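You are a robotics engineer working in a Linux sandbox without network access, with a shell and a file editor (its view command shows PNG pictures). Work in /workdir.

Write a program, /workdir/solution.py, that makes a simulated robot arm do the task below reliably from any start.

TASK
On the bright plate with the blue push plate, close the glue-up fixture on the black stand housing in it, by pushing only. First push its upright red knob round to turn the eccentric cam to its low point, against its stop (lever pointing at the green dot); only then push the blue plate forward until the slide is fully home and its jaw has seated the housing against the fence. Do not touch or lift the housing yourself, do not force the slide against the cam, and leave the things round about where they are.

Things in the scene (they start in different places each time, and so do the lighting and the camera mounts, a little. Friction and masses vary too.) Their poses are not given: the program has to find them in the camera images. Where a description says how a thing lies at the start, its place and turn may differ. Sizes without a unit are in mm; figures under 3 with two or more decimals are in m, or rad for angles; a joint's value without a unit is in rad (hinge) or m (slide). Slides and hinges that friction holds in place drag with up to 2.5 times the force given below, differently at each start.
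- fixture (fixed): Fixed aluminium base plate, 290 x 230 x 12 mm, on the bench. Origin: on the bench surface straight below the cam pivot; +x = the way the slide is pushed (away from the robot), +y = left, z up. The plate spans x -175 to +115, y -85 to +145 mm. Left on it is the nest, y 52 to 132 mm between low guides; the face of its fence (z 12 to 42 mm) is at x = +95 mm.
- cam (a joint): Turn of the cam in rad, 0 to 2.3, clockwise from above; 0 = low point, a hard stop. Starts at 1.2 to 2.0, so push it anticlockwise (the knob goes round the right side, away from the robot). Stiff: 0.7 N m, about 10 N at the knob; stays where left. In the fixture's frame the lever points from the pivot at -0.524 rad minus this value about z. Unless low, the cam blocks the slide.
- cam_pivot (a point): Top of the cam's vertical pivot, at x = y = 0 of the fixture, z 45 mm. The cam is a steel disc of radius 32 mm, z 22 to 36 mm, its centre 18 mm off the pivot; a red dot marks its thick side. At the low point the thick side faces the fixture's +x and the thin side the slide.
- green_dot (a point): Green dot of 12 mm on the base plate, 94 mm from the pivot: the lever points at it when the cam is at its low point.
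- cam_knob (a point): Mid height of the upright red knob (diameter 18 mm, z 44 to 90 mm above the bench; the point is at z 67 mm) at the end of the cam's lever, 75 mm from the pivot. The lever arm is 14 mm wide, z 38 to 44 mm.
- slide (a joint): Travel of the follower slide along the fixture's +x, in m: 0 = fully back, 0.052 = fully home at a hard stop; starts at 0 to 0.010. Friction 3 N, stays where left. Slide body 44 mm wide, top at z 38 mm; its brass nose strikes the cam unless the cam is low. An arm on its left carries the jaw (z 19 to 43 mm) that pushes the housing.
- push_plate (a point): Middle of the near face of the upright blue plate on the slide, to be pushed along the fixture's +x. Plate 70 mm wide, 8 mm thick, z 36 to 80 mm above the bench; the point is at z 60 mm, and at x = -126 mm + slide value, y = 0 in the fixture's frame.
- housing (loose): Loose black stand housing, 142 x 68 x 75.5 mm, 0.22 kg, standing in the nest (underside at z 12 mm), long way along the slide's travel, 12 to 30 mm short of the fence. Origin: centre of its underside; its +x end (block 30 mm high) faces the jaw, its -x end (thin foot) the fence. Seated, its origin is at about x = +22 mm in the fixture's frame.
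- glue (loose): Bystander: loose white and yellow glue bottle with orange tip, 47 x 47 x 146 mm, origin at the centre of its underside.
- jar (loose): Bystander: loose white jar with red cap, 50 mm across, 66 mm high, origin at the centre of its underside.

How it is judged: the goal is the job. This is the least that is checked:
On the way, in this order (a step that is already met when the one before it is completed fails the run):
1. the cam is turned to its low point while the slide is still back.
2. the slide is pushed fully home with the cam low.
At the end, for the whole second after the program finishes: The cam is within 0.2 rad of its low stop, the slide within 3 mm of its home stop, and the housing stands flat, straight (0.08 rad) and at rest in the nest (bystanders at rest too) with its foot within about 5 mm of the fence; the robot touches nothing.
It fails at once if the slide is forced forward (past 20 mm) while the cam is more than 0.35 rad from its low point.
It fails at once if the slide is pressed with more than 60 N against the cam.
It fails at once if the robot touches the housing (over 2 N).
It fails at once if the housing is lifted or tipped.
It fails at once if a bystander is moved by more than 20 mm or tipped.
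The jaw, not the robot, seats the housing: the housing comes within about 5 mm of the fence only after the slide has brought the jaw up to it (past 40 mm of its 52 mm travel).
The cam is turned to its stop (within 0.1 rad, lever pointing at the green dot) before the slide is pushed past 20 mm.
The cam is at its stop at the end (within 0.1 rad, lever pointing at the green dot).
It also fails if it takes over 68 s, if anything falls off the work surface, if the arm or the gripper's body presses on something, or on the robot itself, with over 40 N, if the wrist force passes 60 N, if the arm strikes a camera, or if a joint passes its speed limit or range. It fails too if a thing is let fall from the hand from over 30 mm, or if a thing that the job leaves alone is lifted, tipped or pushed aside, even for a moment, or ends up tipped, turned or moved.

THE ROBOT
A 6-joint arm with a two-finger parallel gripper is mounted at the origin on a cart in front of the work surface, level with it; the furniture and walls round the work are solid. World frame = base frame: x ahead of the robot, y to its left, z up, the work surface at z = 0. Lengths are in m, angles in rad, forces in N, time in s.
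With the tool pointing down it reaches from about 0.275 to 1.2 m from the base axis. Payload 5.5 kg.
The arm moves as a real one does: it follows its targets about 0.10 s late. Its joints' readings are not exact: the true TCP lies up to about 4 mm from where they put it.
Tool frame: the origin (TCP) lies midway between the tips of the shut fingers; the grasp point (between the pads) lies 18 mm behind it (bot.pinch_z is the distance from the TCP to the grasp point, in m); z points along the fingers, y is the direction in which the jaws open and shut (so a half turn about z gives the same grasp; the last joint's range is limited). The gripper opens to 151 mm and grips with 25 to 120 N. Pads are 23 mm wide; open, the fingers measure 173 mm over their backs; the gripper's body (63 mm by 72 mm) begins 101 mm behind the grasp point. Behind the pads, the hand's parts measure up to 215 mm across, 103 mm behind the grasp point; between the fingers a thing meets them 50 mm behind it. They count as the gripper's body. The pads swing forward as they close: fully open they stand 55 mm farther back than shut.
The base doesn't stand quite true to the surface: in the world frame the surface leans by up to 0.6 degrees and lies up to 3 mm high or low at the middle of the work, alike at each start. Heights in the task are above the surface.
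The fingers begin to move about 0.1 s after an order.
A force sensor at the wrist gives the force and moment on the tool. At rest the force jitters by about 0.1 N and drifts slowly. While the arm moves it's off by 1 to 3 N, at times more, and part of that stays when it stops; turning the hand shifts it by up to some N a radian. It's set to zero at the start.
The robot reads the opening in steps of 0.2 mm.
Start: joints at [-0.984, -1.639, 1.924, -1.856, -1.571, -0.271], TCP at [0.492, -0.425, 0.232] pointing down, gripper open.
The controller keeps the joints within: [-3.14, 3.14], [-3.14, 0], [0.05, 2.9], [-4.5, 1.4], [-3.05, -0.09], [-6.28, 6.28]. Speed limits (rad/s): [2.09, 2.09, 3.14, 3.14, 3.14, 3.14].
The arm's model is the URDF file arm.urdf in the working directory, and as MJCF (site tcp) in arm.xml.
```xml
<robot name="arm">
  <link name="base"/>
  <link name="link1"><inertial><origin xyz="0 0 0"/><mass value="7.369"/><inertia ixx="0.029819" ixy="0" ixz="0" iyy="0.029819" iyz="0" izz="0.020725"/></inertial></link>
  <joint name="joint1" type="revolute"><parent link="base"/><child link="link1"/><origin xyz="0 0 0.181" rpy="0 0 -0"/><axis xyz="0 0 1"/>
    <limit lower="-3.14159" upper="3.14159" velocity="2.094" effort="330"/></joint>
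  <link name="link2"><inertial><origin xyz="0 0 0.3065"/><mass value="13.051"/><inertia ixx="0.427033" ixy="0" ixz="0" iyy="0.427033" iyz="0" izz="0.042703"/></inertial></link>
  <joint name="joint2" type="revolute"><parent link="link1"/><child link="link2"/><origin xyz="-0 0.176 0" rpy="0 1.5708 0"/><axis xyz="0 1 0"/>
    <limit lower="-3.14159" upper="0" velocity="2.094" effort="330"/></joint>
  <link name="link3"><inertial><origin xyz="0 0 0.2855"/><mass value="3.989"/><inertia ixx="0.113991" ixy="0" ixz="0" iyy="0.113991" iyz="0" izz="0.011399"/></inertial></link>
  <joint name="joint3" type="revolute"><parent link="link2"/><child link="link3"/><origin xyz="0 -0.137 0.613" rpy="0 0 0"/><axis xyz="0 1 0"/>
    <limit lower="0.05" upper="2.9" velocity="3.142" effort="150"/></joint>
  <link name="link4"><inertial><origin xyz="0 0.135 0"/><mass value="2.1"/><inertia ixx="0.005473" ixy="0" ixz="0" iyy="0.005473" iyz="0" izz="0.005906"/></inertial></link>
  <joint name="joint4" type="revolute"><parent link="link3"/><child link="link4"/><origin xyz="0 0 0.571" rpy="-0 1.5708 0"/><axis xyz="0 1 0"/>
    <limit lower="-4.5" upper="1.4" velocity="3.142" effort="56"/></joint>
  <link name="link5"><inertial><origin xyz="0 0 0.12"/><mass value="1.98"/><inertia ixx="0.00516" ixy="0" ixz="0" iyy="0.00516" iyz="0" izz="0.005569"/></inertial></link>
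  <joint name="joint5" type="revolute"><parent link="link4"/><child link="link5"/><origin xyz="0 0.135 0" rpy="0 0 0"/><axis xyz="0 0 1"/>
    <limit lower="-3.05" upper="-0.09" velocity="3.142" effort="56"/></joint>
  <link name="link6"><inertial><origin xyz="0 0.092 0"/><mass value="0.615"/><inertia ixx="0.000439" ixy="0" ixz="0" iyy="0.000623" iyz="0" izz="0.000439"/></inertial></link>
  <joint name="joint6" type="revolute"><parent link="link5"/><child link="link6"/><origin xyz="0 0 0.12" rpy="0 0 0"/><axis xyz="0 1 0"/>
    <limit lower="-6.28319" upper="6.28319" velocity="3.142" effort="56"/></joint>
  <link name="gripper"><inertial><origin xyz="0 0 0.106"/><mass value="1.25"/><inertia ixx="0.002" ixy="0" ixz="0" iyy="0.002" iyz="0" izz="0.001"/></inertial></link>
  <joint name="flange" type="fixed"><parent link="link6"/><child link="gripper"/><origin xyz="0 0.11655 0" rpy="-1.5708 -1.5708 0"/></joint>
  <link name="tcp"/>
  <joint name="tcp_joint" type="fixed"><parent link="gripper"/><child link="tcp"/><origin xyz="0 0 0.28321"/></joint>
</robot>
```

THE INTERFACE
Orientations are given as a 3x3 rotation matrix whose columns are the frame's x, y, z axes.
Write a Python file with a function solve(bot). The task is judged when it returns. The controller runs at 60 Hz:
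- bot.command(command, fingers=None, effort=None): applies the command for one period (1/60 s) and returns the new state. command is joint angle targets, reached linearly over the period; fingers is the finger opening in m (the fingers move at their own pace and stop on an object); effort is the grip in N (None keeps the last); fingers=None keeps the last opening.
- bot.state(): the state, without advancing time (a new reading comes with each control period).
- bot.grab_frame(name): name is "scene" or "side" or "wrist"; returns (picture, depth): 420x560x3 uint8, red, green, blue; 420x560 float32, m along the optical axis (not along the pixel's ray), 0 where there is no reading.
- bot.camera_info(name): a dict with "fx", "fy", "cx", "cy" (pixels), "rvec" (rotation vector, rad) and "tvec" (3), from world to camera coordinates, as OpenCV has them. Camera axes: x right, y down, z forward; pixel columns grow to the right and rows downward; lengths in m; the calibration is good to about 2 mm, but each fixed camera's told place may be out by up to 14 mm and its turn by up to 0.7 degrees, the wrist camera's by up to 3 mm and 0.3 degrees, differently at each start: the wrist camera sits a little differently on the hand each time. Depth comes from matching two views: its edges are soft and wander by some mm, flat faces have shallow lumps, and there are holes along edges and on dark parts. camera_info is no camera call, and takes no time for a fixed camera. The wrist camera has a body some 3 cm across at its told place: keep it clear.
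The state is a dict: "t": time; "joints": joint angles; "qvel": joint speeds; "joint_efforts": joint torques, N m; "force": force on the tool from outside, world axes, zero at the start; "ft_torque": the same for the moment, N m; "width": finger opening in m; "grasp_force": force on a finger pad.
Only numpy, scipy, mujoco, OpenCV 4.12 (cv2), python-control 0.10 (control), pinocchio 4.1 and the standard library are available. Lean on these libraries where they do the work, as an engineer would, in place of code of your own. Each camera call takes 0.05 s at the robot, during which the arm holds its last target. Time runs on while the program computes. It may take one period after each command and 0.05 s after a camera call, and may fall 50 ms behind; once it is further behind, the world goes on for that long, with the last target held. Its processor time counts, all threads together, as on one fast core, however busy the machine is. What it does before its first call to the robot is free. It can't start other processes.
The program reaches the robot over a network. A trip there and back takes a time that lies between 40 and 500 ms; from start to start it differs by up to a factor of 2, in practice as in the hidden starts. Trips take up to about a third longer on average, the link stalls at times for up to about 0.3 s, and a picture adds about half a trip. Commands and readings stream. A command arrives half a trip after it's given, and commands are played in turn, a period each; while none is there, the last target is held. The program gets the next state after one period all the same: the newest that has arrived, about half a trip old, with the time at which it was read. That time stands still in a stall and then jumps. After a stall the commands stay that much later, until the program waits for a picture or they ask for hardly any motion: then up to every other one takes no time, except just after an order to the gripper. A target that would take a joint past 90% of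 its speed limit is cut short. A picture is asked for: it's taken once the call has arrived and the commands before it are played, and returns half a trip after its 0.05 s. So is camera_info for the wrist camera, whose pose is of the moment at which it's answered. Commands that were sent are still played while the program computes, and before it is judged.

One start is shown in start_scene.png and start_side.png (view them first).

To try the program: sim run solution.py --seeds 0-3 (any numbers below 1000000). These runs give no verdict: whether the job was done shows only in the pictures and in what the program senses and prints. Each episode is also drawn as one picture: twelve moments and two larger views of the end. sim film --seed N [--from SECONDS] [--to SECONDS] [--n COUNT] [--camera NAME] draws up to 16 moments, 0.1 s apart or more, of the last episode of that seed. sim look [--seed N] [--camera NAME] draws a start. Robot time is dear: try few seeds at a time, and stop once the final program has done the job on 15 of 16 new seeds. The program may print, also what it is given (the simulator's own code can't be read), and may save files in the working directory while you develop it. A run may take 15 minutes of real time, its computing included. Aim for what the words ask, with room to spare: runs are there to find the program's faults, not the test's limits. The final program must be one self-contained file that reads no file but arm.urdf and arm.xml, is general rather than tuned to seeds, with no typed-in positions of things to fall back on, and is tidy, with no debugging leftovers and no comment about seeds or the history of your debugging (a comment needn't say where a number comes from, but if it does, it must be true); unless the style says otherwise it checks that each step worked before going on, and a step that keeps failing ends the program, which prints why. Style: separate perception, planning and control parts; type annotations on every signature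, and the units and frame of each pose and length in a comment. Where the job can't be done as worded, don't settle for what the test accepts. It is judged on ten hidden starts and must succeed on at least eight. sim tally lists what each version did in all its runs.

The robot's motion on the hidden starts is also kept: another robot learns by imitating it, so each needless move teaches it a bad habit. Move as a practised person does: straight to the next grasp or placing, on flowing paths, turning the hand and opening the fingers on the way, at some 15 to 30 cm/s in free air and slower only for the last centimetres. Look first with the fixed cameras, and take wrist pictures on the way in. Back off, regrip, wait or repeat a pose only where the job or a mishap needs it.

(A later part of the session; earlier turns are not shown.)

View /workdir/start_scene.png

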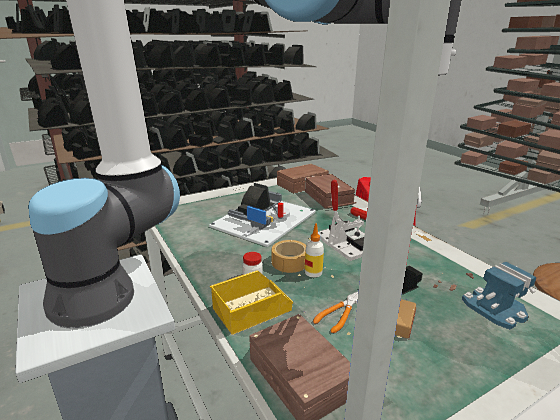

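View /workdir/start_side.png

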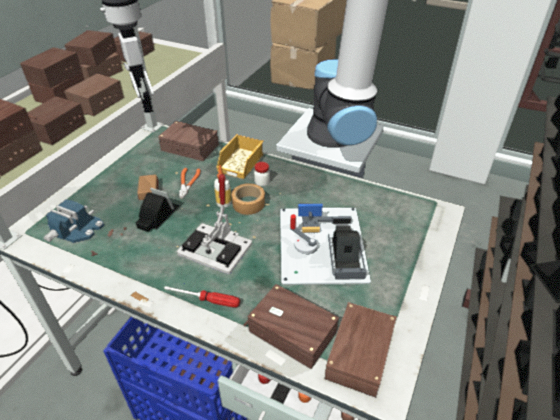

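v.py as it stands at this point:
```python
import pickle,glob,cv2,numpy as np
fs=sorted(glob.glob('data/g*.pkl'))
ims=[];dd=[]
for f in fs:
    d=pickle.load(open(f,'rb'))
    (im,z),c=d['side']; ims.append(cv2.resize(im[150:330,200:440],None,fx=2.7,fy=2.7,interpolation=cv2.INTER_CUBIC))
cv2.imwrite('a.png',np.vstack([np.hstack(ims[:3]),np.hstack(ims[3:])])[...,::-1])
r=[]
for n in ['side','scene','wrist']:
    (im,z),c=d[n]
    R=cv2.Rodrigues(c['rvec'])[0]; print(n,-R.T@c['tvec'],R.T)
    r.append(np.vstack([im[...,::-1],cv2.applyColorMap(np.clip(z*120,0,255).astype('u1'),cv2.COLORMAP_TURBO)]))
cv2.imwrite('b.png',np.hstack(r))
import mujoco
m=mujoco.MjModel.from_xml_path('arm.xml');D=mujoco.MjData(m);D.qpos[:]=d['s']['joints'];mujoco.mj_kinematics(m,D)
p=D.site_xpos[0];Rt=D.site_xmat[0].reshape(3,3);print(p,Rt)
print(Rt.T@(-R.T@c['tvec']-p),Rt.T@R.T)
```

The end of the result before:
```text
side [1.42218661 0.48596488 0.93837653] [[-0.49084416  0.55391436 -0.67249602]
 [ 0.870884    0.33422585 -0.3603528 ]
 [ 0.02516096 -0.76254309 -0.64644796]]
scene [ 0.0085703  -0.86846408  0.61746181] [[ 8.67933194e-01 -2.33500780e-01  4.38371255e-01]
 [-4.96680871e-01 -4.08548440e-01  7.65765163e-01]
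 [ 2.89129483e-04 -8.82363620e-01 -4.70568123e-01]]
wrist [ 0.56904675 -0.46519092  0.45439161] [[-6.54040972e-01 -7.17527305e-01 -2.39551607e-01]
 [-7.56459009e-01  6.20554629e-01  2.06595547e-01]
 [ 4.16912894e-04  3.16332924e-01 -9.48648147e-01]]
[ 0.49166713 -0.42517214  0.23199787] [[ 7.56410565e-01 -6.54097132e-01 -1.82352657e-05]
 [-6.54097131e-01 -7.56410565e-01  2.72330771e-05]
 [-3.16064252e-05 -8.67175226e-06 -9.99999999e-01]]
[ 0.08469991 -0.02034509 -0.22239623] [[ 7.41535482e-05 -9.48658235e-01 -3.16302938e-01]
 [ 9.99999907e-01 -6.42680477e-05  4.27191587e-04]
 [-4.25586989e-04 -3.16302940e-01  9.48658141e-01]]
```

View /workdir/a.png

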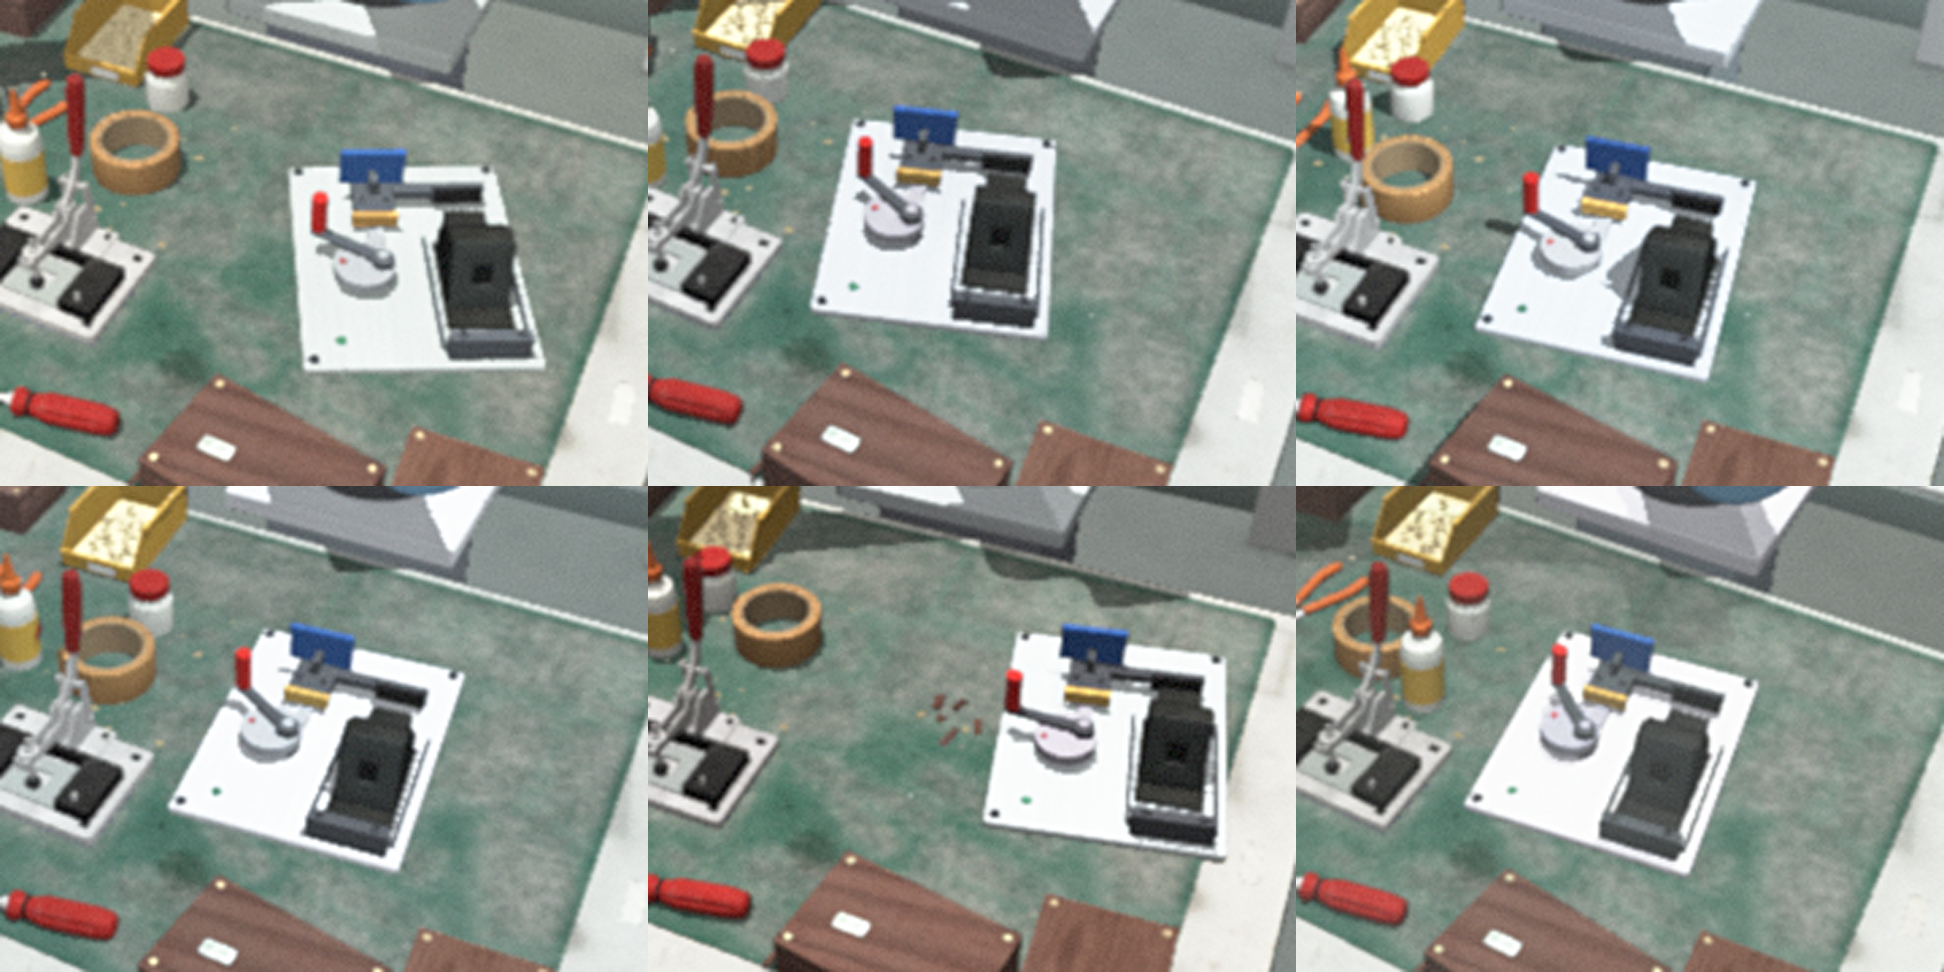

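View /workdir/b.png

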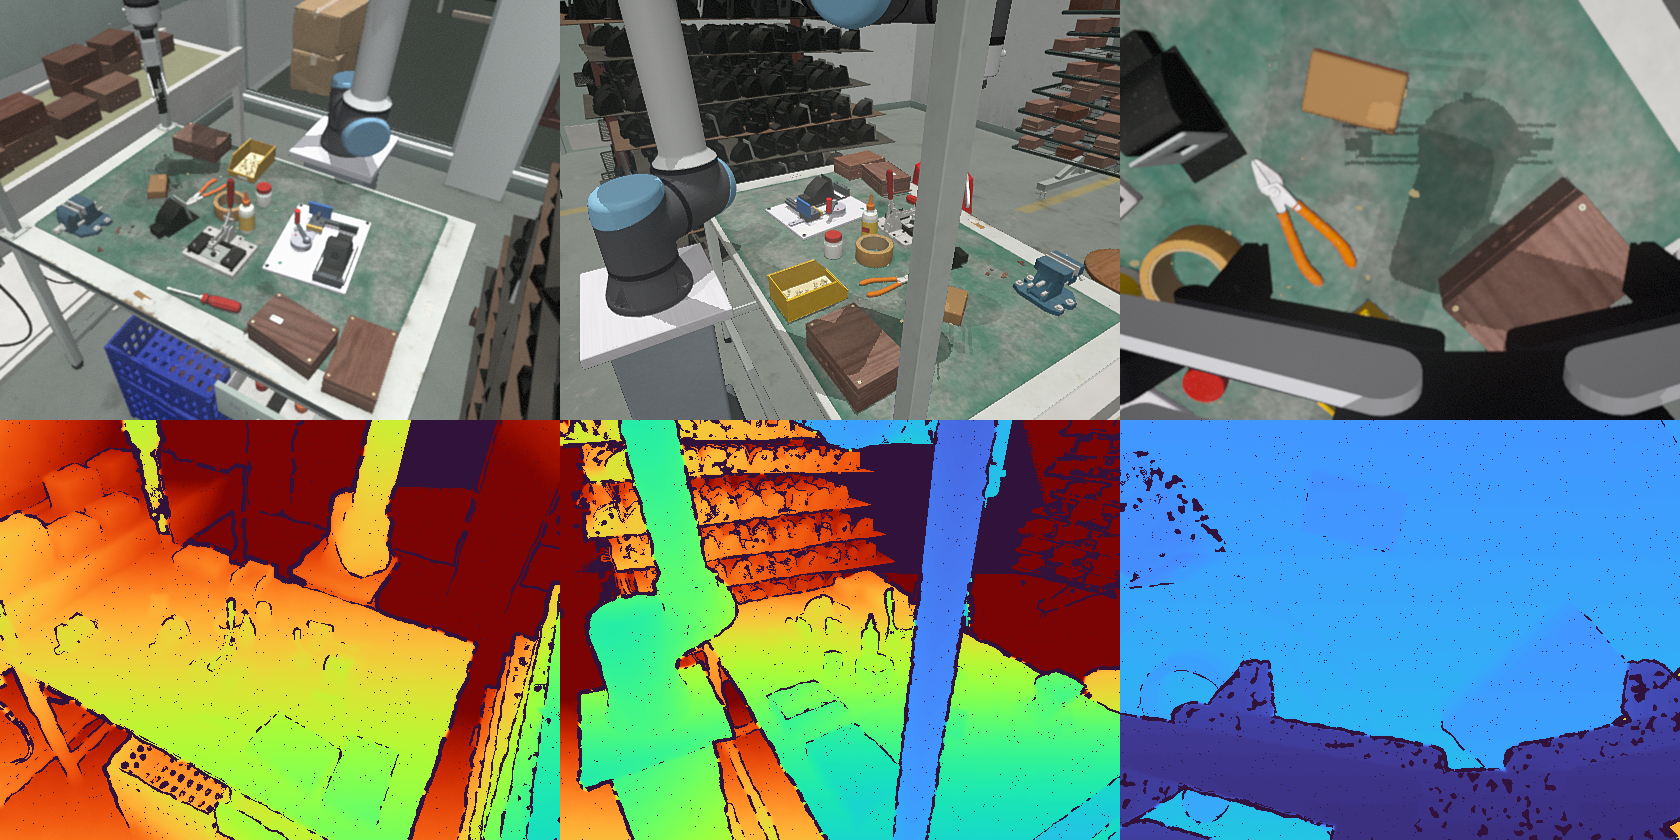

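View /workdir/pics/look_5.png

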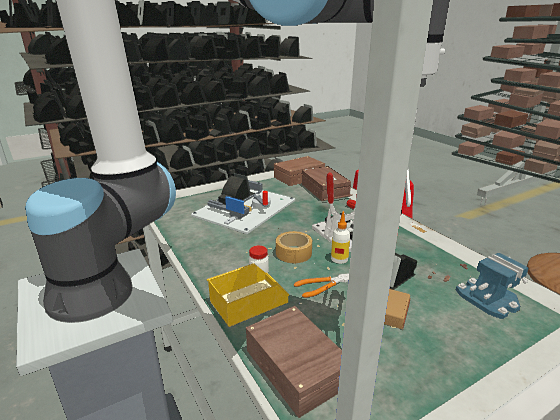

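```bash
cd /workdir; cat > v.py <<'E'
import pickle,glob,cv2,numpy as np
fs=sorted(glob.glob('data/g*.pkl'))
def cloud(z,c):
    v,u=np.indices(z.shape);R=cv2.Rodrigues(c['rvec'])[0]
    P=np.dstack([(u-c['cx'])/c['fx']*z,(v-c['cy'])/c['fy']*z,z]);return (P-c['tvec'])@R
rows=[]
for f in fs:
    d=pickle.load(open(f,'rb'))
    (im,z),c=d['side'];P=cloud(z,c)
    X,Y=np.meshgrid(np.arange(1.1,0.2,-.002),np.arange(.6,-.5,-.002),indexing='ij')
    uv=cv2.projectPoints(np.dstack([X,Y,0*X+.012]).reshape(-1,3),c['rvec'],c['tvec'],np.array([[c['fx'],0,c['cx']],[0,c['fy'],c['cy']],[0,0,1]]),None)[0].reshape(*X.shape,2).astype('f4')
    o=cv2.remap(im,uv[...,0],uv[...,1],1)[...,::-1]
    H=np.zeros(X.shape)-.02;p=P[z>0];i=((1.1-p[:,0])/.002).astype(int);j=((.6-p[:,1])/.002).astype(int);k=(i>=0)&(i<X.shape[0])&(j>=0)&(j<X.shape[1])
    np.maximum.at(H,(i[k],j[k]),p[k,2]);H=cv2.dilate(H,np.ones((3,3)))
    rows.append(np.vstack([o,cv2.applyColorMap(np.clip((H+.02)*1000,0,255).astype('u1'),cv2.COLORMAP_TURBO)]))
    hsv=cv2.cvtColor(im,cv2.COLOR_RGB2HSV)
    b=(hsv[...,0]>100)&(hsv[...,0]<125)&(hsv[...,1]>120)&(z>0)&(P[...,2]>0)&(P[...,2]<.12)
    n,l,st,_=cv2.connectedComponentsWithStats(b.astype('u1'))
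    for q in range(1,n):
        if st[q,4]>15: print(st[q],np.median(P[l==q],0).round(3),np.median(hsv[l==q],0))
    w=(hsv[...,1]<40)&(hsv[...,2]>190)&(z>0)&(abs(P[...,2])<.04)
    n,l,st,_=cv2.connectedComponentsWithStats(w.astype('u1'))
    for q in range(1,n):
        if st[q,4]>500: print('  w',st[q],np.median(P[l==q],0).round(3),np.median(hsv[l==q],0))
    print('max z',np.percentile(H[100:400,100:],[99,99.9,100]))
cv2.imwrite('a.png',np.hstack(rows[:3]))
E
python v.py
```

View /workdir/a.png

```text
[326 205  24  13 228] [0.458 0.169 0.068] [108. 158. 125.]
  w [ 469   50   71   31 1133] [-0.956  0.466  0.002] [ 55.   5. 197.]
  w [    0   125   471   295 18251] [0.895 0.194 0.004] [ 30.   8. 234.]
  w [ 307  212   95   75 2883] [0.598 0.229 0.017] [ 78.   5. 244.]
  w [182 235  75  40 810] [ 0.732 -0.061  0.021] [ 24.   7. 225.]
max z [0.35172956 0.58812725 0.59261829]
[291 189  23  14 238] [0.458 0.082 0.066] [109. 161. 102.]
  w [    0   115   466   305 18534] [0.899 0.198 0.004] [ 60.   4. 232.]
  w [ 260  195   91   80 3022] [0.588 0.133 0.017] [102.   7. 247.]
  w [173 228  76  41 752] [ 0.733 -0.054  0.023] [ 82.   2. 221.]
max z [0.32776051 0.55736133 0.56041681]
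[308 202  23  14 221] [0.481 0.142 0.047] [109. 163. 111.]
  w [138   0  62  41 781] [-0.765 -1.28   0.003] [ 94.  12. 194.]
  w [338 128  43  43 535] [ 0.097  0.138 -0.016] [100.   7. 251.]
  w [    0   167   462   253 17778] [ 0.916  0.244 -0.011] [ 68.   4. 237.]
  w [ 267  204  103   87 3113] [ 0.613  0.167 -0.   ] [101.   8. 250.]
  w [178 236  74  41 819] [ 0.743 -0.049  0.003] [ 90.   4. 225.]
max z [0.33499683 0.57511128 0.57758455]
[308 201  23  17 238] [0.453 0.111 0.061] [109. 162. 116.]
  w [    0   131   474   289 18539] [ 0.888  0.192 -0.004] [ 69.   4. 231.]
  w [ 262  204  110   89 3360] [0.576 0.139 0.011] [105.   2. 253.]
  w [180 239  77  41 790] [ 0.722 -0.056  0.011] [ 90.   5. 221.]
max z [0.3508782  0.58335643 0.5861003 ]
[354 201  23  15 243] [0.42  0.268 0.065] [109. 164.  82.]
  w [272 112  45  45 776] [ 0.092 -0.108  0.001] [ 90.   3. 247.]
  w [    0   132   459   288 21107] [0.873 0.255 0.002] [ 26.   7. 240.]
  w [173 234  74  40 651] [ 0.731 -0.06   0.017] [ 15.   5. 217.]
max z [0.3407145  0.583043   0.58675288]
[310 201  22  10  66] [0.451 0.099 0.071] [109.  137.  180.5]
  w [293 117  38  47 644] [ 0.099 -0.113  0.003] [118.5   2.  251. ]
  w [    0   124   474   296 17923] [ 0.894  0.193 -0.001] [ 45.   5. 235.]
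  w [ 263  204  108   90 3288] [0.586 0.129 0.013] [ 90.   1. 251.]
max z [0.32781305 0.57243705 0.57563039]
```

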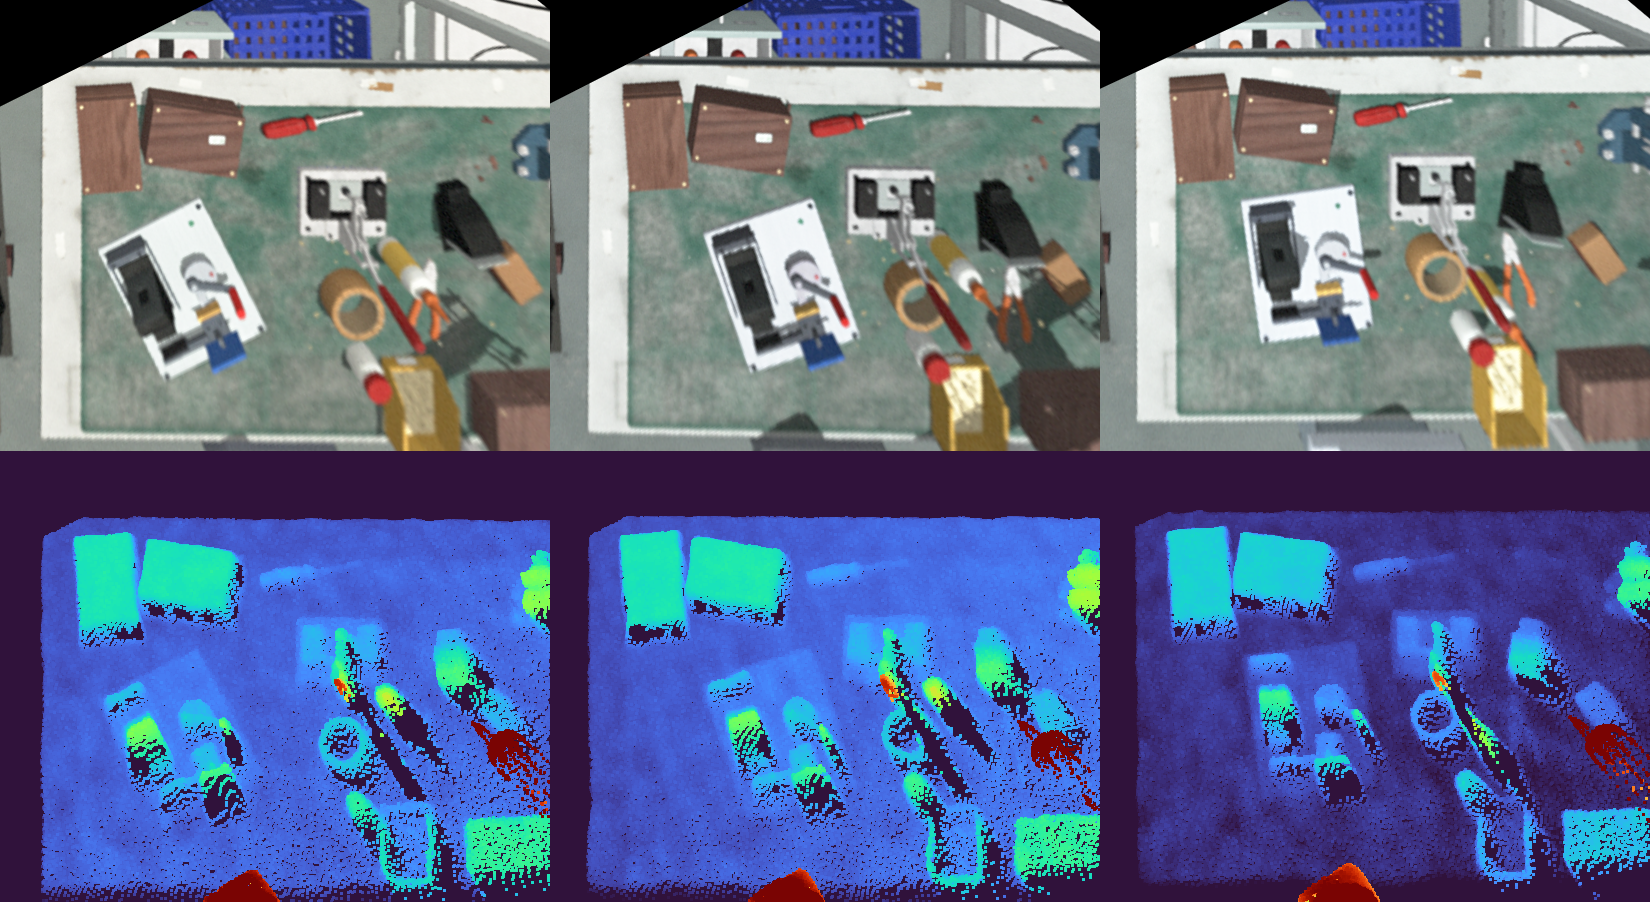

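```bash
cd /workdir; cat > base.py <<'E'
import numpy as np, cv2, mujoco, pickle, time
from scipy.spatial.transform import Rotation as Rot
m=mujoco.MjModel.from_xml_path('arm.xml');D=mujoco.MjData(m)
def fk(q):
    D.qpos[:]=q;mujoco.mj_kinematics(m,D);return D.site_xpos[0].copy(),D.site_xmat[0].reshape(3,3).copy()
def down(y): return np.array([[np.cos(y),np.sin(y),0],[np.sin(y),-np.cos(y),0],[0,0,-1]])
def ik(p,y,q):
    q=q.copy();J=np.zeros((6,6))
    for _ in range(3):
        P,R=fk(q);mujoco.mj_comPos(m,D);mujoco.mj_jacSite(m,D,J[:3],J[3:],0)
        q+=np.linalg.solve(J,np.r_[p-P,cv2.Rodrigues(down(y)@R.T)[0].ravel()])
    return q
def cloud(z,c):
    v,u=np.indices(z.shape);R=cv2.Rodrigues(c['rvec'])[0]
    P=np.dstack([(u-c['cx'])/c['fx']*z,(v-c['cy'])/c['fy']*z,z]);return (P-c['tvec'])@R
def proj(P,c):
    Q=P@cv2.Rodrigues(c['rvec'])[0].T+c['tvec'];return Q[...,:2]/Q[...,2:]*[c['fx'],c['fy']]+[c['cx'],c['cy']]
def coarse(im,z,c):
    P=cloud(z,c);hsv=cv2.cvtColor(im,cv2.COLOR_RGB2HSV)
    b=(hsv[...,0]>103)&(hsv[...,0]<120)&(hsv[...,1]>80)&(z>0)&(P[...,2]>0.01)&(P[...,2]<.12)
    n,l,st,_=cv2.connectedComponentsWithStats(b.astype('u1'))
    W=im.min(2).astype(float);best=[]
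    t=np.linspace(.05,.95,14)
    C=np.array([[-.175,-.085],[.115,-.085],[.115,.145],[-.175,.145]]);N=np.array([[0,-1],[1,0],[0,1],[-1,0]])
    E=np.vstack([C[i]+t[:,None]*(C[(i+1)%4]-C[i]) for i in range(4)]);NN=np.repeat(N,len(t),0)
    for q in range(1,n):
        if st[q,4]<30: continue
        p=np.median(P[l==q],0)
        near=(z>0)&(np.hypot(P[...,0]-p[0]-.1,P[...,1]-p[1])<.25);z0=np.percentile(P[near][:,2],30)
        for yaw in np.arange(-1.2,1.2,.04):
            R=np.array([[np.cos(yaw),-np.sin(yaw)],[np.sin(yaw),np.cos(yaw)]])
            o=p[:2]+R@[.117,0]+np.stack(np.meshgrid(*[np.arange(-.02,.021,.005)]*2),-1).reshape(-1,2)
            v=[]
            for s in(-.007,.007):
                X=o[:,None]+(E+s*NN)@R.T;uv=proj(np.dstack([X,np.full(X.shape[:2],z0+.012)]),c).round().astype(int)
                v.append(W[uv[...,1].clip(0,419),uv[...,0].clip(0,559)])
            sc=np.clip(v[0]-v[1],-50,50).mean(1);best.append((sc.max(),*o[sc.argmax()],yaw,z0))
    return max(best)
class A:
    def __init__(s,bot):
        s.b=bot;s.q=np.array(bot.state()['joints']);s.p,R=fk(s.q);s.y=np.arctan2(R[1,0],R[0,0]);s.log=[]
    def step(s,p,y,f=0.):
        s.q=ik(p,y,s.q);s.p=np.array(p);s.y=y;st=s.b.command(s.q,f,60);s.log.append((st['t'],*p,*fk(st['joints'])[0],*st['force'],*st['ft_torque'],st['width']));return st
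    def go(s,p,y,T,up=0):
        p0,y0=s.p,s.y
        for t in np.linspace(0,1,int(T*60)+1)[1:]:
            k=t**3*(10-15*t+6*t*t);s.step(p0+k*(np.array(p)-p0)+[0,0,up*np.sin(np.pi*k)**.7 if k<1 else 0],y0+k*(y-y0))
    def hold(s,n):
        for _ in range(n): s.step(s.p,s.y)
E
cat base.py > g2.py; cat >> g2.py <<'E'
def solve(bot):
    d={}
    d['side']=(bot.grab_frame('side'),bot.camera_info('side'))
    sc,x,y,yaw,z0=coarse(*d['side'][0],d['side'][1]);print(sc,x,y,yaw,z0);d['co']=(x,y,yaw,z0)
    a=A(bot);R=Rot.from_euler('z',yaw).as_matrix();o=np.array([x,y,0])
    a.go(o+R@[-.03,-.03,.24],yaw-.5,3,.04);a.hold(15)
    d['w']=(bot.grab_frame('wrist'),bot.camera_info('wrist'),bot.state())
    d['side2']=(bot.grab_frame('side'),bot.camera_info('side'));d['scene2']=(bot.grab_frame('scene'),bot.camera_info('scene'))
    a.go(o+R@[-.05,-.04,.16],yaw-.5,.8);a.hold(15)
    d['w2']=(bot.grab_frame('wrist'),bot.camera_info('wrist'),bot.state())
    d['log']=np.array(a.log)
    pickle.dump(d,open(f"data/h{time.time():.3f}.pkl","wb"))
E
python -c "
from base import *
import glob
for f in sorted(glob.glob('data/g*')):
    d=pickle.load(open(f,'rb'));t=time.time();print(np.round(coarse(*d['side'][0],d['side'][1]),3),time.time()-t)
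"; sim run g2.py --seeds 4-7
cat > v.py <<'E'
import pickle,glob,cv2,numpy as np
r=[]
for f in sorted(glob.glob('data/h*.pkl')):
    d=pickle.load(open(f,'rb'));r.append(np.vstack([d[k][0][0] for k in ['w','w2','scene2']]))
cv2.imwrite('a.png',np.hstack(r)[...,::-1])
E
python v.py
```

View /workdir/a.png

```text
[3.8857e+01 5.7300e-01 2.3000e-01 5.2000e-01 8.0000e-03] 0.11304450035095215
[4.5143e+01 5.8200e-01 1.2300e-01 3.6000e-01 9.0000e-03] 0.09291768074035645
[ 4.5125e+01  5.9700e-01  1.6100e-01  1.2000e-01 -9.0000e-03] 0.08928799629211426
[4.3107e+01 5.6500e-01 1.2500e-01 8.0000e-02 2.0000e-03] 0.08929896354675293
[3.6339e+01 5.2900e-01 2.9600e-01 2.0000e-01 4.0000e-03] 0.0901331901550293
[4.3179e+01 5.8300e-01 1.1900e-01 1.6000e-01 4.0000e-03] 0.09124135971069336
seed 4: ran (6.85 s, 0.05 s of it while the program computed)
  peaks (forces smoothed over 0.04 s; joint_speed as a share of its limit): {'wrist_N': 1.26, 'joint_speed': 0.26}
  printed:
    43.17857142857143 0.5825907056179875 0.11887877130461325 0.16000000000000125 0.004164973910724348
seed 5: ran (6.65 s, 0.06 s of it while the program computed)
  peaks (forces smoothed over 0.04 s; joint_speed as a share of its limit): {'wrist_N': 1.33, 'joint_speed': 0.4}
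  printed:
    36.339285714285715 0.5293915517952925 0.29648123219848677 0.2000000000000013 0.004236547222034849
seed 6: ran (6.97 s, 0.08 s of it while the program computed)
  peaks (forces smoothed over 0.04 s; joint_speed as a share of its limit): {'wrist_N': 3.02, 'joint_speed': 0.32}
  printed:
    45.875 0.5595046309023156 0.20488998598063352 0.24000000000000132 0.0022959121565379608
seed 7: ran (6.65 s, 0.06 s of it while the program computed)
  peaks (forces smoothed over 0.04 s; joint_speed as a share of its limit): {'wrist_N': 1.24, 'joint_speed': 0.29}
  printed:
    44.82142857142857 0.6139187940354391 0.16161277677132319 0.2000000000000013 0.005801982765264441
seed 4 drawn, picture: /workdir/pics/film_10_4.png
seed 5 drawn, picture: /workdir/pics/film_10_5.png
seed 6 drawn, picture: /workdir/pics/film_10_6.png
seed 7 drawn, picture: /workdir/pics/film_10_7.png
4 run
```

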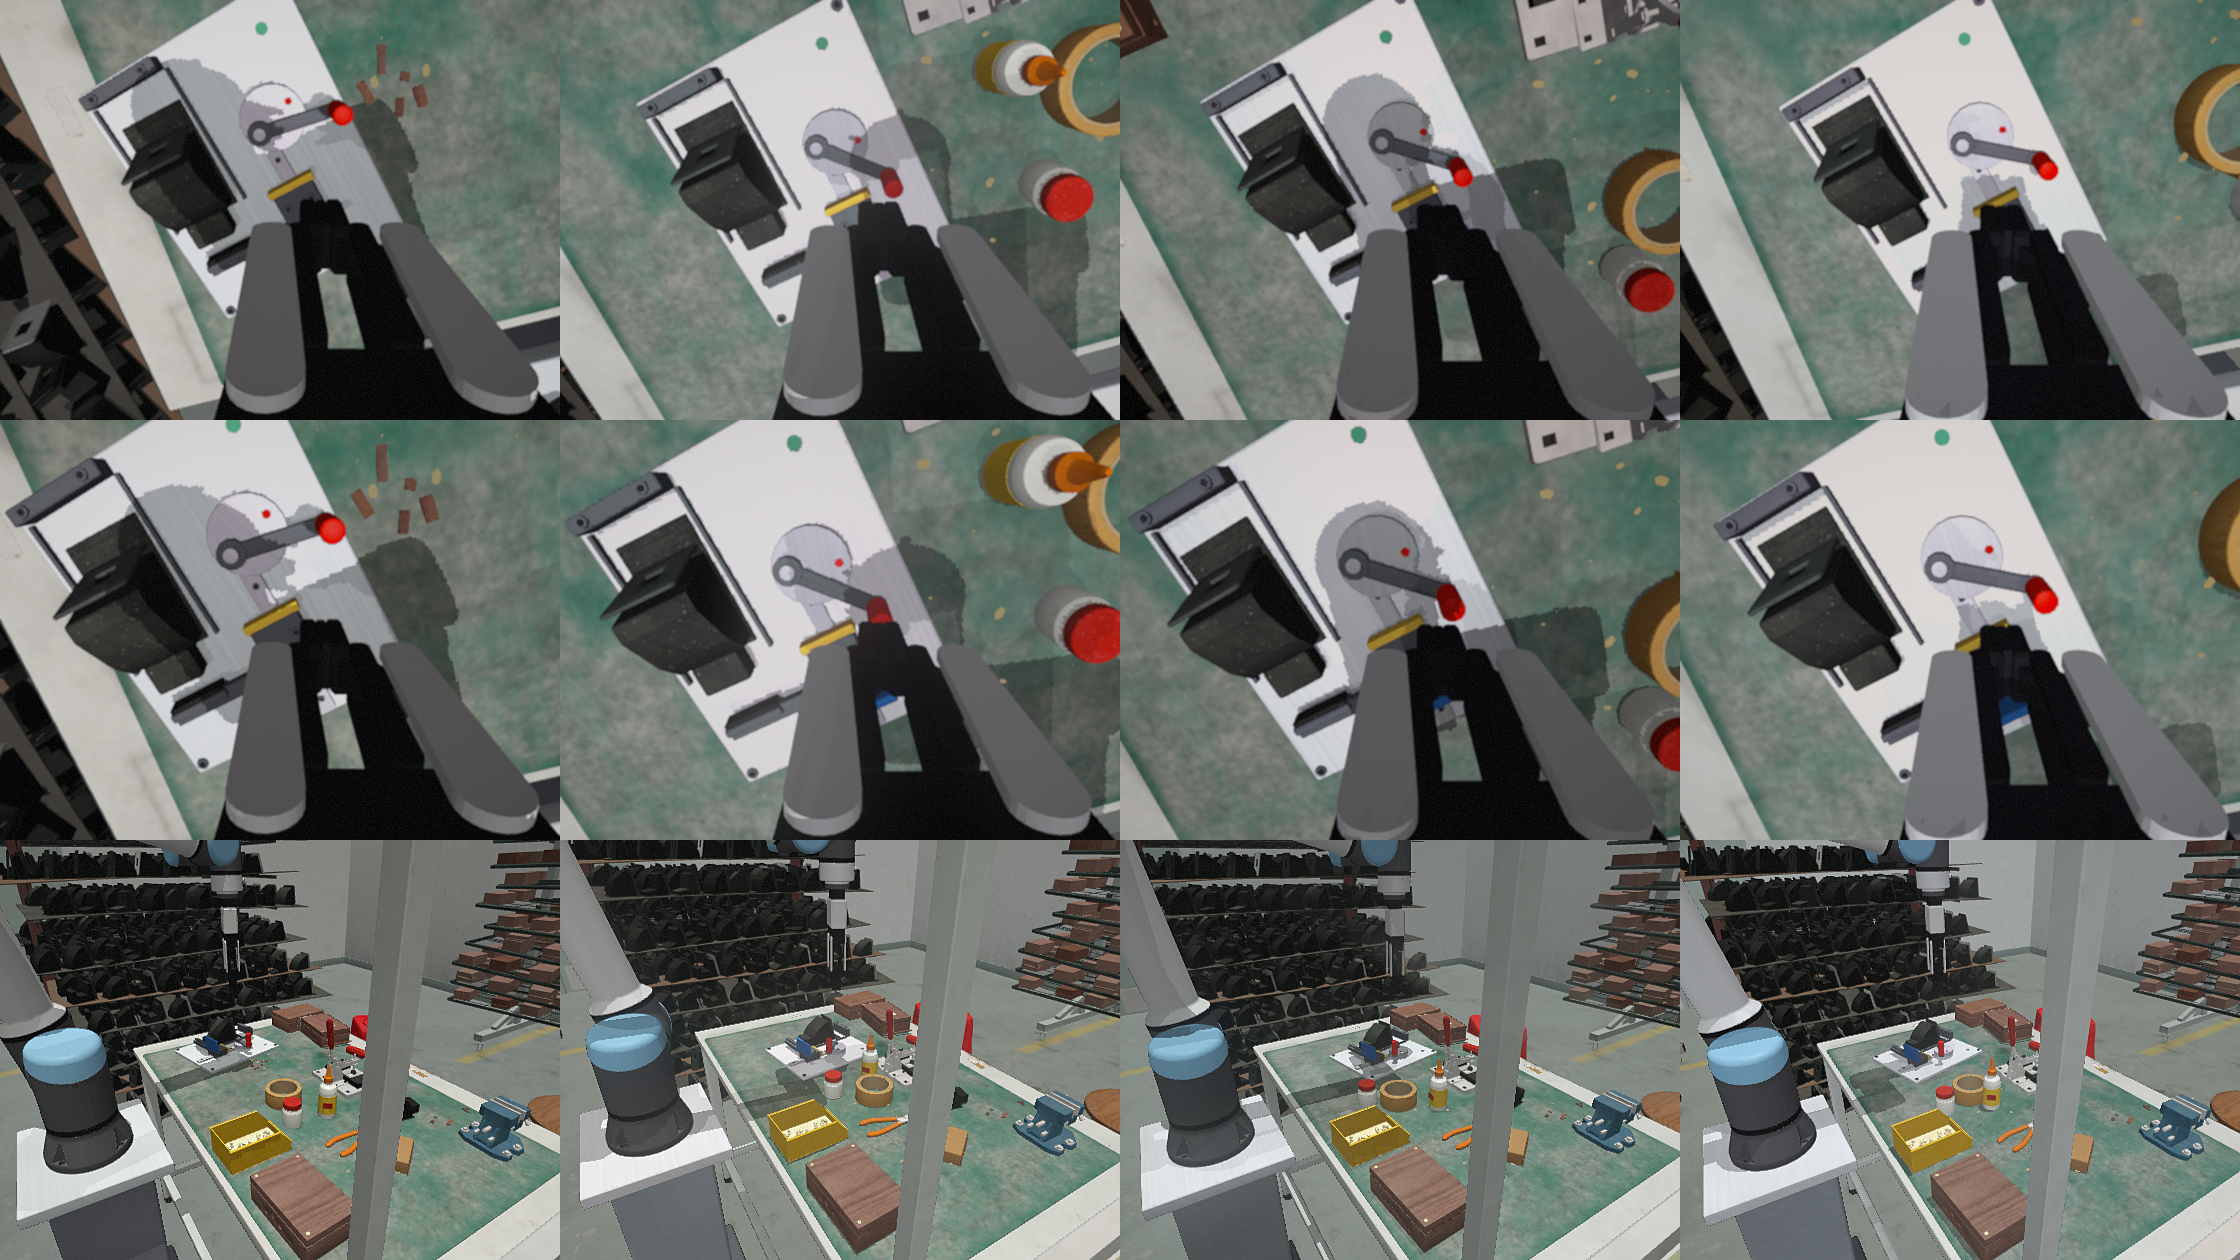

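```bash
cd /workdir; cat > v.py <<'E'
from base import *
import glob
r=[]
for f in sorted(glob.glob('data/h*.pkl')):
    d=pickle.load(open(f,'rb'))
    for k in ['w','w2']:
        (im,z),c,s=d[k];P=cloud(z,c);p,R=fk(s['joints']);T=((P-p)@R)[(z>0)&(z<.26)]*1000
        w=(im.min(2)>170)&(z>0)&(np.hypot(P[...,0]-d['co'][0],P[...,1]-d['co'][1])<.14)&(P[...,2]<.02)
        Q=P[w];co=np.linalg.lstsq(np.c_[Q[:,:2]-d['co'][:2],np.ones(len(Q))],Q[:,2],rcond=None)[0];print(k,co.round(4),s['width'],s['grasp_force'],s['force'])
    for h in range(5,-110,-10):
        S=T[(T[:,2]<h)&(T[:,2]>h-10)]
        if len(S)>10:print(h,len(S),np.percentile(S[:,0],[50,97]).round(1),np.percentile(S[:,1],[1,99]).round(1))
    r.append(cv2.resize(d['side2'][0][0][50:300,220:420],None,fx=2.5,fy=2.5))
L=d['log'];print(np.round(L[::8][:,[0,1,2,3,4,5,6,7,8,9,13]],4))
cv2.imwrite('a.png',np.hstack(r)[...,::-1])
E
python v.py
```

View /workdir/pics/film_10_5.png

```text
w [0.0008 0.0021 0.0154] 0.0 0.0 [-0.32546314 -0.48134143 -0.13629159]
w2 [0.0035 0.0011 0.0151] 0.0 0.0 [0.00906564 0.05596951 0.25293849]
5 84 [11.7 13.9] [-39.1  88.9]
-5 246 [13.8 14.7] [-27.4  81.6]
-15 297 [13.6 14.7] [-33.5  25.2]
-25 621 [12.4 14.5] [-30.   42.6]
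-35 1357 [ 7.3 15.3] [-24.1  40.4]
-45 818 [ 6.2 18.4] [-31.   43.7]
-55 1061 [15.1 23. ] [-31.5  37.8]
-65 1656 [18.5 23.2] [-31.3  33.7]
-75 1971 [21.5 23.2] [-31.4  36.7]
-85 2236 [21.8 23.2] [-31.2  34.7]
-95 2507 [22.2 23.2] [-32.6  36.3]
-105 3070 [22.2 23.1] [-32.4  33.2]
w [0.002  0.0007 0.0132] -0.0 0.0 [0.84588187 0.09916218 0.09042926]
w2 [ 0.003  -0.0016  0.0133] 0.0 0.0 [ 0.52780253  0.22793975 -0.03595258]
5 138 [10.9 12.7] [-31.5  60. ]
-5 277 [11.8 12.9] [-38.9  60.3]
-15 342 [11.5 13. ] [-48.4  57.5]
-25 705 [ 9.8 12.5] [-34.9  51. ]
-35 1383 [ 6.3 13.5] [-16.5  43.8]
-45 783 [ 8.8 17.9] [-36.   45.4]
-55 982 [13.6 21.1] [-33.5  39.7]
-65 1638 [18.4 21.3] [-33.   39.3]
-75 2045 [18.3 21.3] [-32.5  35.4]
-85 2433 [19.1 21.4] [-32.1  37.7]
-95 2587 [20.5 21.5] [-32.7  34.5]
-105 3059 [20.6 21.5] [-32.4  34.9]
w [ 0.0018 -0.0003  0.0156] 0.0 0.0 [-0.00424717 -0.01547564 -0.00574362]
w2 [ 0.0035 -0.0009  0.0157] -0.0 0.0 [-0.09391337 -0.16314857  0.17049177]
5 84 [ 9.2 11.4] [-44.4  91. ]
-5 234 [11.2 12.2] [-29.1  52.2]
-15 327 [11.4 12.4] [-44.8  73.1]
-25 414 [11.1 12.5] [-29.   52.9]
-35 1394 [ 5.1 13. ] [-30.   35.7]
-45 968 [ 3.1 16. ] [-34.8  43.1]
-55 1075 [12.6 20.5] [-32.5  36.6]
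-65 1778 [13.4 20.8] [-33.9  36.2]
-75 2059 [15.1 20.9] [-32.9  33.6]
-85 2449 [19.4 21. ] [-33.1  31.4]
-95 2662 [19.7 21. ] [-33.1  31.9]
-105 3099 [20. 21.] [-33.1  33. ]
w [0.004  0.0012 0.0176] 0.0 0.0 [-0.35772649 -0.12071738 -0.23271362]
w2 [0.0048 0.0013 0.0178] -0.0 0.0 [-0.53518743 -0.11229876  0.12027813]
5 75 [ 8.5 10.5] [-10.9  53.9]
-5 203 [10.8 12.4] [-10.4  67. ]
-15 275 [11.5 12.6] [-34.6  50.7]
-25 347 [10.8 12.7] [-34.2  53.9]
-35 1402 [ 5.9 12.4] [-16.6  29.5]
-45 960 [ 5.2 15.1] [-28.6  34.8]
-55 907 [12.7 20.4] [-31.8  40.8]
-65 1671 [16.1 21. ] [-31.   34.5]
-75 2090 [16.6 20.8] [-31.3  35.5]
-85 2419 [17.9 20.9] [-31.2  36. ]
-95 2663 [20. 21.] [-31.6  34.3]
-105 3202 [20.1 21.1] [-31.3  35.3]
[[ 2.5000e-01  4.9170e-01 -4.2520e-01  2.3200e-01  4.9170e-01 -4.2520e-01
   2.3200e-01  1.3780e-01 -1.0080e-01 -4.3000e-03  1.5070e-01]
 [ 3.8330e-01  4.9170e-01 -4.2450e-01  2.3280e-01  4.9170e-01 -4.2520e-01
   2.3200e-01  4.8000e-02  2.8600e-02 -1.2160e-01  1.5070e-01]
 [ 5.1670e-01  4.9200e-01 -4.2090e-01  2.3490e-01  4.9170e-01 -4.2490e-01
   2.3230e-01 -1.2130e-01 -3.8530e-01 -1.2100e-01  1.4280e-01]
 [ 6.5000e-01  4.9270e-01 -4.1240e-01  2.3820e-01  4.9180e-01 -4.2290e-01
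   2.3370e-01 -5.2800e-02 -5.6560e-01 -2.1800e-02  1.2430e-01]
 [ 7.8330e-01  4.9380e-01 -3.9790e-01  2.4270e-01  4.9230e-01 -4.1710e-01
   2.3640e-01 -9.0890e-01 -1.0128e+00  5.6660e-01  9.9900e-02]
 [ 9.1670e-01  4.9540e-01 -3.7680e-01  2.4790e-01  4.9320e-01 -4.0570e-01
   2.4030e-01  1.7780e-01 -9.0930e-01 -8.9070e-01  7.5200e-02]
 [ 9.5000e-01  4.9760e-01 -3.4900e-01  2.5380e-01  4.9350e-01 -4.0190e-01
   2.4140e-01 -4.2380e-01 -7.9800e-02 -8.8100e-01  6.9900e-02]
 [ 1.1833e+00  5.0020e-01 -3.1480e-01  2.5990e-01  4.9550e-01 -3.7750e-01
   2.4800e-01 -2.8100e-02  8.4810e-01  7.5060e-01  3.2500e-02]
 [ 1.3167e+00  5.0330e-01 -2.7510e-01  2.6560e-01  4.9560e-01 -3.7420e-01
   2.4840e-01 -1.9880e-01 -3.5381e+00 -7.8500e-01  1.1100e-02]
 [ 1.4500e+00  5.0670e-01 -2.3100e-01  2.7050e-01  4.9740e-01 -3.5070e-01
   2.5330e-01  7.7460e-01 -4.2500e-01 -1.3510e-01  0.0000e+00]
 [ 1.5833e+00  5.1030e-01 -1.8360e-01  2.7410e-01  5.0020e-01 -3.1720e-01
   2.5940e-01 -1.6350e-01 -1.4426e+00  8.7330e-01  0.0000e+00]
 [ 1.7167e+00  5.1410e-01 -1.3450e-01  2.7590e-01  5.0330e-01 -2.7790e-01
   2.6520e-01 -1.0496e+00 -3.4460e-01 -3.0040e-01  0.0000e+00]
 [ 1.8500e+00  5.1790e-01 -8.5200e-02  2.7590e-01  5.0670e-01 -2.3410e-01
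   2.7020e-01 -5.1120e-01 -5.0460e-01  7.8530e-01  0.0000e+00]
 [ 1.9833e+00  5.2160e-01 -3.7200e-02  2.7400e-01  5.1040e-01 -1.8700e-01
   2.7380e-01 -4.8330e-01 -1.6850e-01 -3.9150e-01  0.0000e+00]
 [ 2.1167e+00  5.2510e-01  7.9000e-03  2.7060e-01  5.1420e-01 -1.3810e-01
   2.7580e-01 -6.2460e-01 -1.2040e-01 -3.2470e-01  0.0000e+00]
 [ 2.2500e+00  5.2830e-01  4.8800e-02  2.6610e-01  5.1800e-01 -8.8800e-02
   2.7590e-01 -5.9880e-01 -3.9970e-01  3.5600e-02  0.0000e+00]
 [ 2.3750e+00  5.3100e-01  8.4500e-02  2.6100e-01  5.2150e-01 -4.3800e-02
   2.7430e-01 -1.0229e+00  5.8100e-01 -4.8110e-01 -0.0000e+00]
 [ 2.5167e+00  5.3330e-01  1.1390e-01  2.5590e-01  5.2520e-01  4.5000e-03
   2.7090e-01  1.0574e+00 -4.7810e-01  5.0030e-01 -0.0000e+00]
 [ 2.6500e+00  5.3500e-01  1.3670e-01  2.5100e-01  5.2830e-01  4.5600e-02
   2.6650e-01 -4.8260e-01 -1.1510e-01  1.2327e+00 -0.0000e+00]
 [ 2.7833e+00  5.3630e-01  1.5280e-01  2.4680e-01  5.3100e-01  8.1600e-02
   2.6150e-01 -2.1720e-01 -5.2640e-01  5.2000e-02 -0.0000e+00]
 [ 2.9167e+00  5.3700e-01  1.6270e-01  2.4350e-01  5.3320e-01  1.1150e-01
   2.5630e-01 -4.3400e-01  4.4640e-01 -1.0848e+00 -0.0000e+00]
 [ 3.0500e+00  5.3740e-01  1.6740e-01  2.4120e-01  5.3490e-01  1.3480e-01
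   2.5140e-01 -1.6390e-01  1.0695e+00  2.8300e-01 -0.0000e+00]
 [ 3.1833e+00  5.3750e-01  1.6860e-01  2.4010e-01  5.3620e-01  1.5150e-01
   2.4720e-01  1.7350e-01  1.3975e+00  8.2420e-01 -0.0000e+00]
 [ 3.3167e+00  5.3750e-01  1.6860e-01  2.4000e-01  5.3690e-01  1.6180e-01
   2.4370e-01 -1.0540e-01  5.5520e-01 -1.0790e-01  0.0000e+00]
 [ 3.4500e+00  5.3750e-01  1.6860e-01  2.4000e-01  5.3730e-01  1.6690e-01
   2.4130e-01 -3.3850e-01  3.3150e-01  8.1800e-02  0.0000e+00]
 [ 4.3583e+00  5.3720e-01  1.6840e-01  2.3870e-01  5.3750e-01  1.6860e-01
   2.4000e-01 -2.6790e-01  3.6100e-02  2.4900e-02  0.0000e+00]
 [ 4.4917e+00  5.3490e-01  1.6640e-01  2.2780e-01  5.3750e-01  1.6850e-01
   2.3980e-01  2.1200e-02 -2.3570e-01  1.0800e-01  0.0000e+00]
 [ 4.6250e+00  5.3030e-01  1.6250e-01  2.0620e-01  5.3660e-01  1.6750e-01
   2.3440e-01 -5.6400e-02  2.8630e-01  1.4280e+00  0.0000e+00]
 [ 4.7583e+00  5.2510e-01  1.5810e-01  1.8200e-01  5.3310e-01  1.6460e-01
   2.1790e-01  2.5230e-01 -1.9820e-01  1.4351e+00  0.0000e+00]
 [ 4.8917e+00  5.2150e-01  1.5510e-01  1.6520e-01  5.2790e-01  1.6030e-01
   1.9420e-01  3.4950e-01  1.9060e-01 -5.1140e-01  0.0000e+00]
 [ 5.0250e+00  5.2050e-01  1.5420e-01  1.6010e-01  5.2310e-01  1.5650e-01
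   1.7280e-01 -5.1040e-01  4.2420e-01 -5.9510e-01  0.0000e+00]
 [ 5.1583e+00  5.2040e-01  1.5420e-01  1.6000e-01  5.2060e-01  1.5450e-01
   1.6180e-01 -3.5900e-01 -1.6340e-01 -1.3299e+00  0.0000e+00]
 [ 5.2917e+00  5.2040e-01  1.5420e-01  1.6000e-01  5.2030e-01  1.5420e-01
   1.6000e-01 -4.0750e-01  2.0720e-01  1.1540e-01  0.0000e+00]]
```

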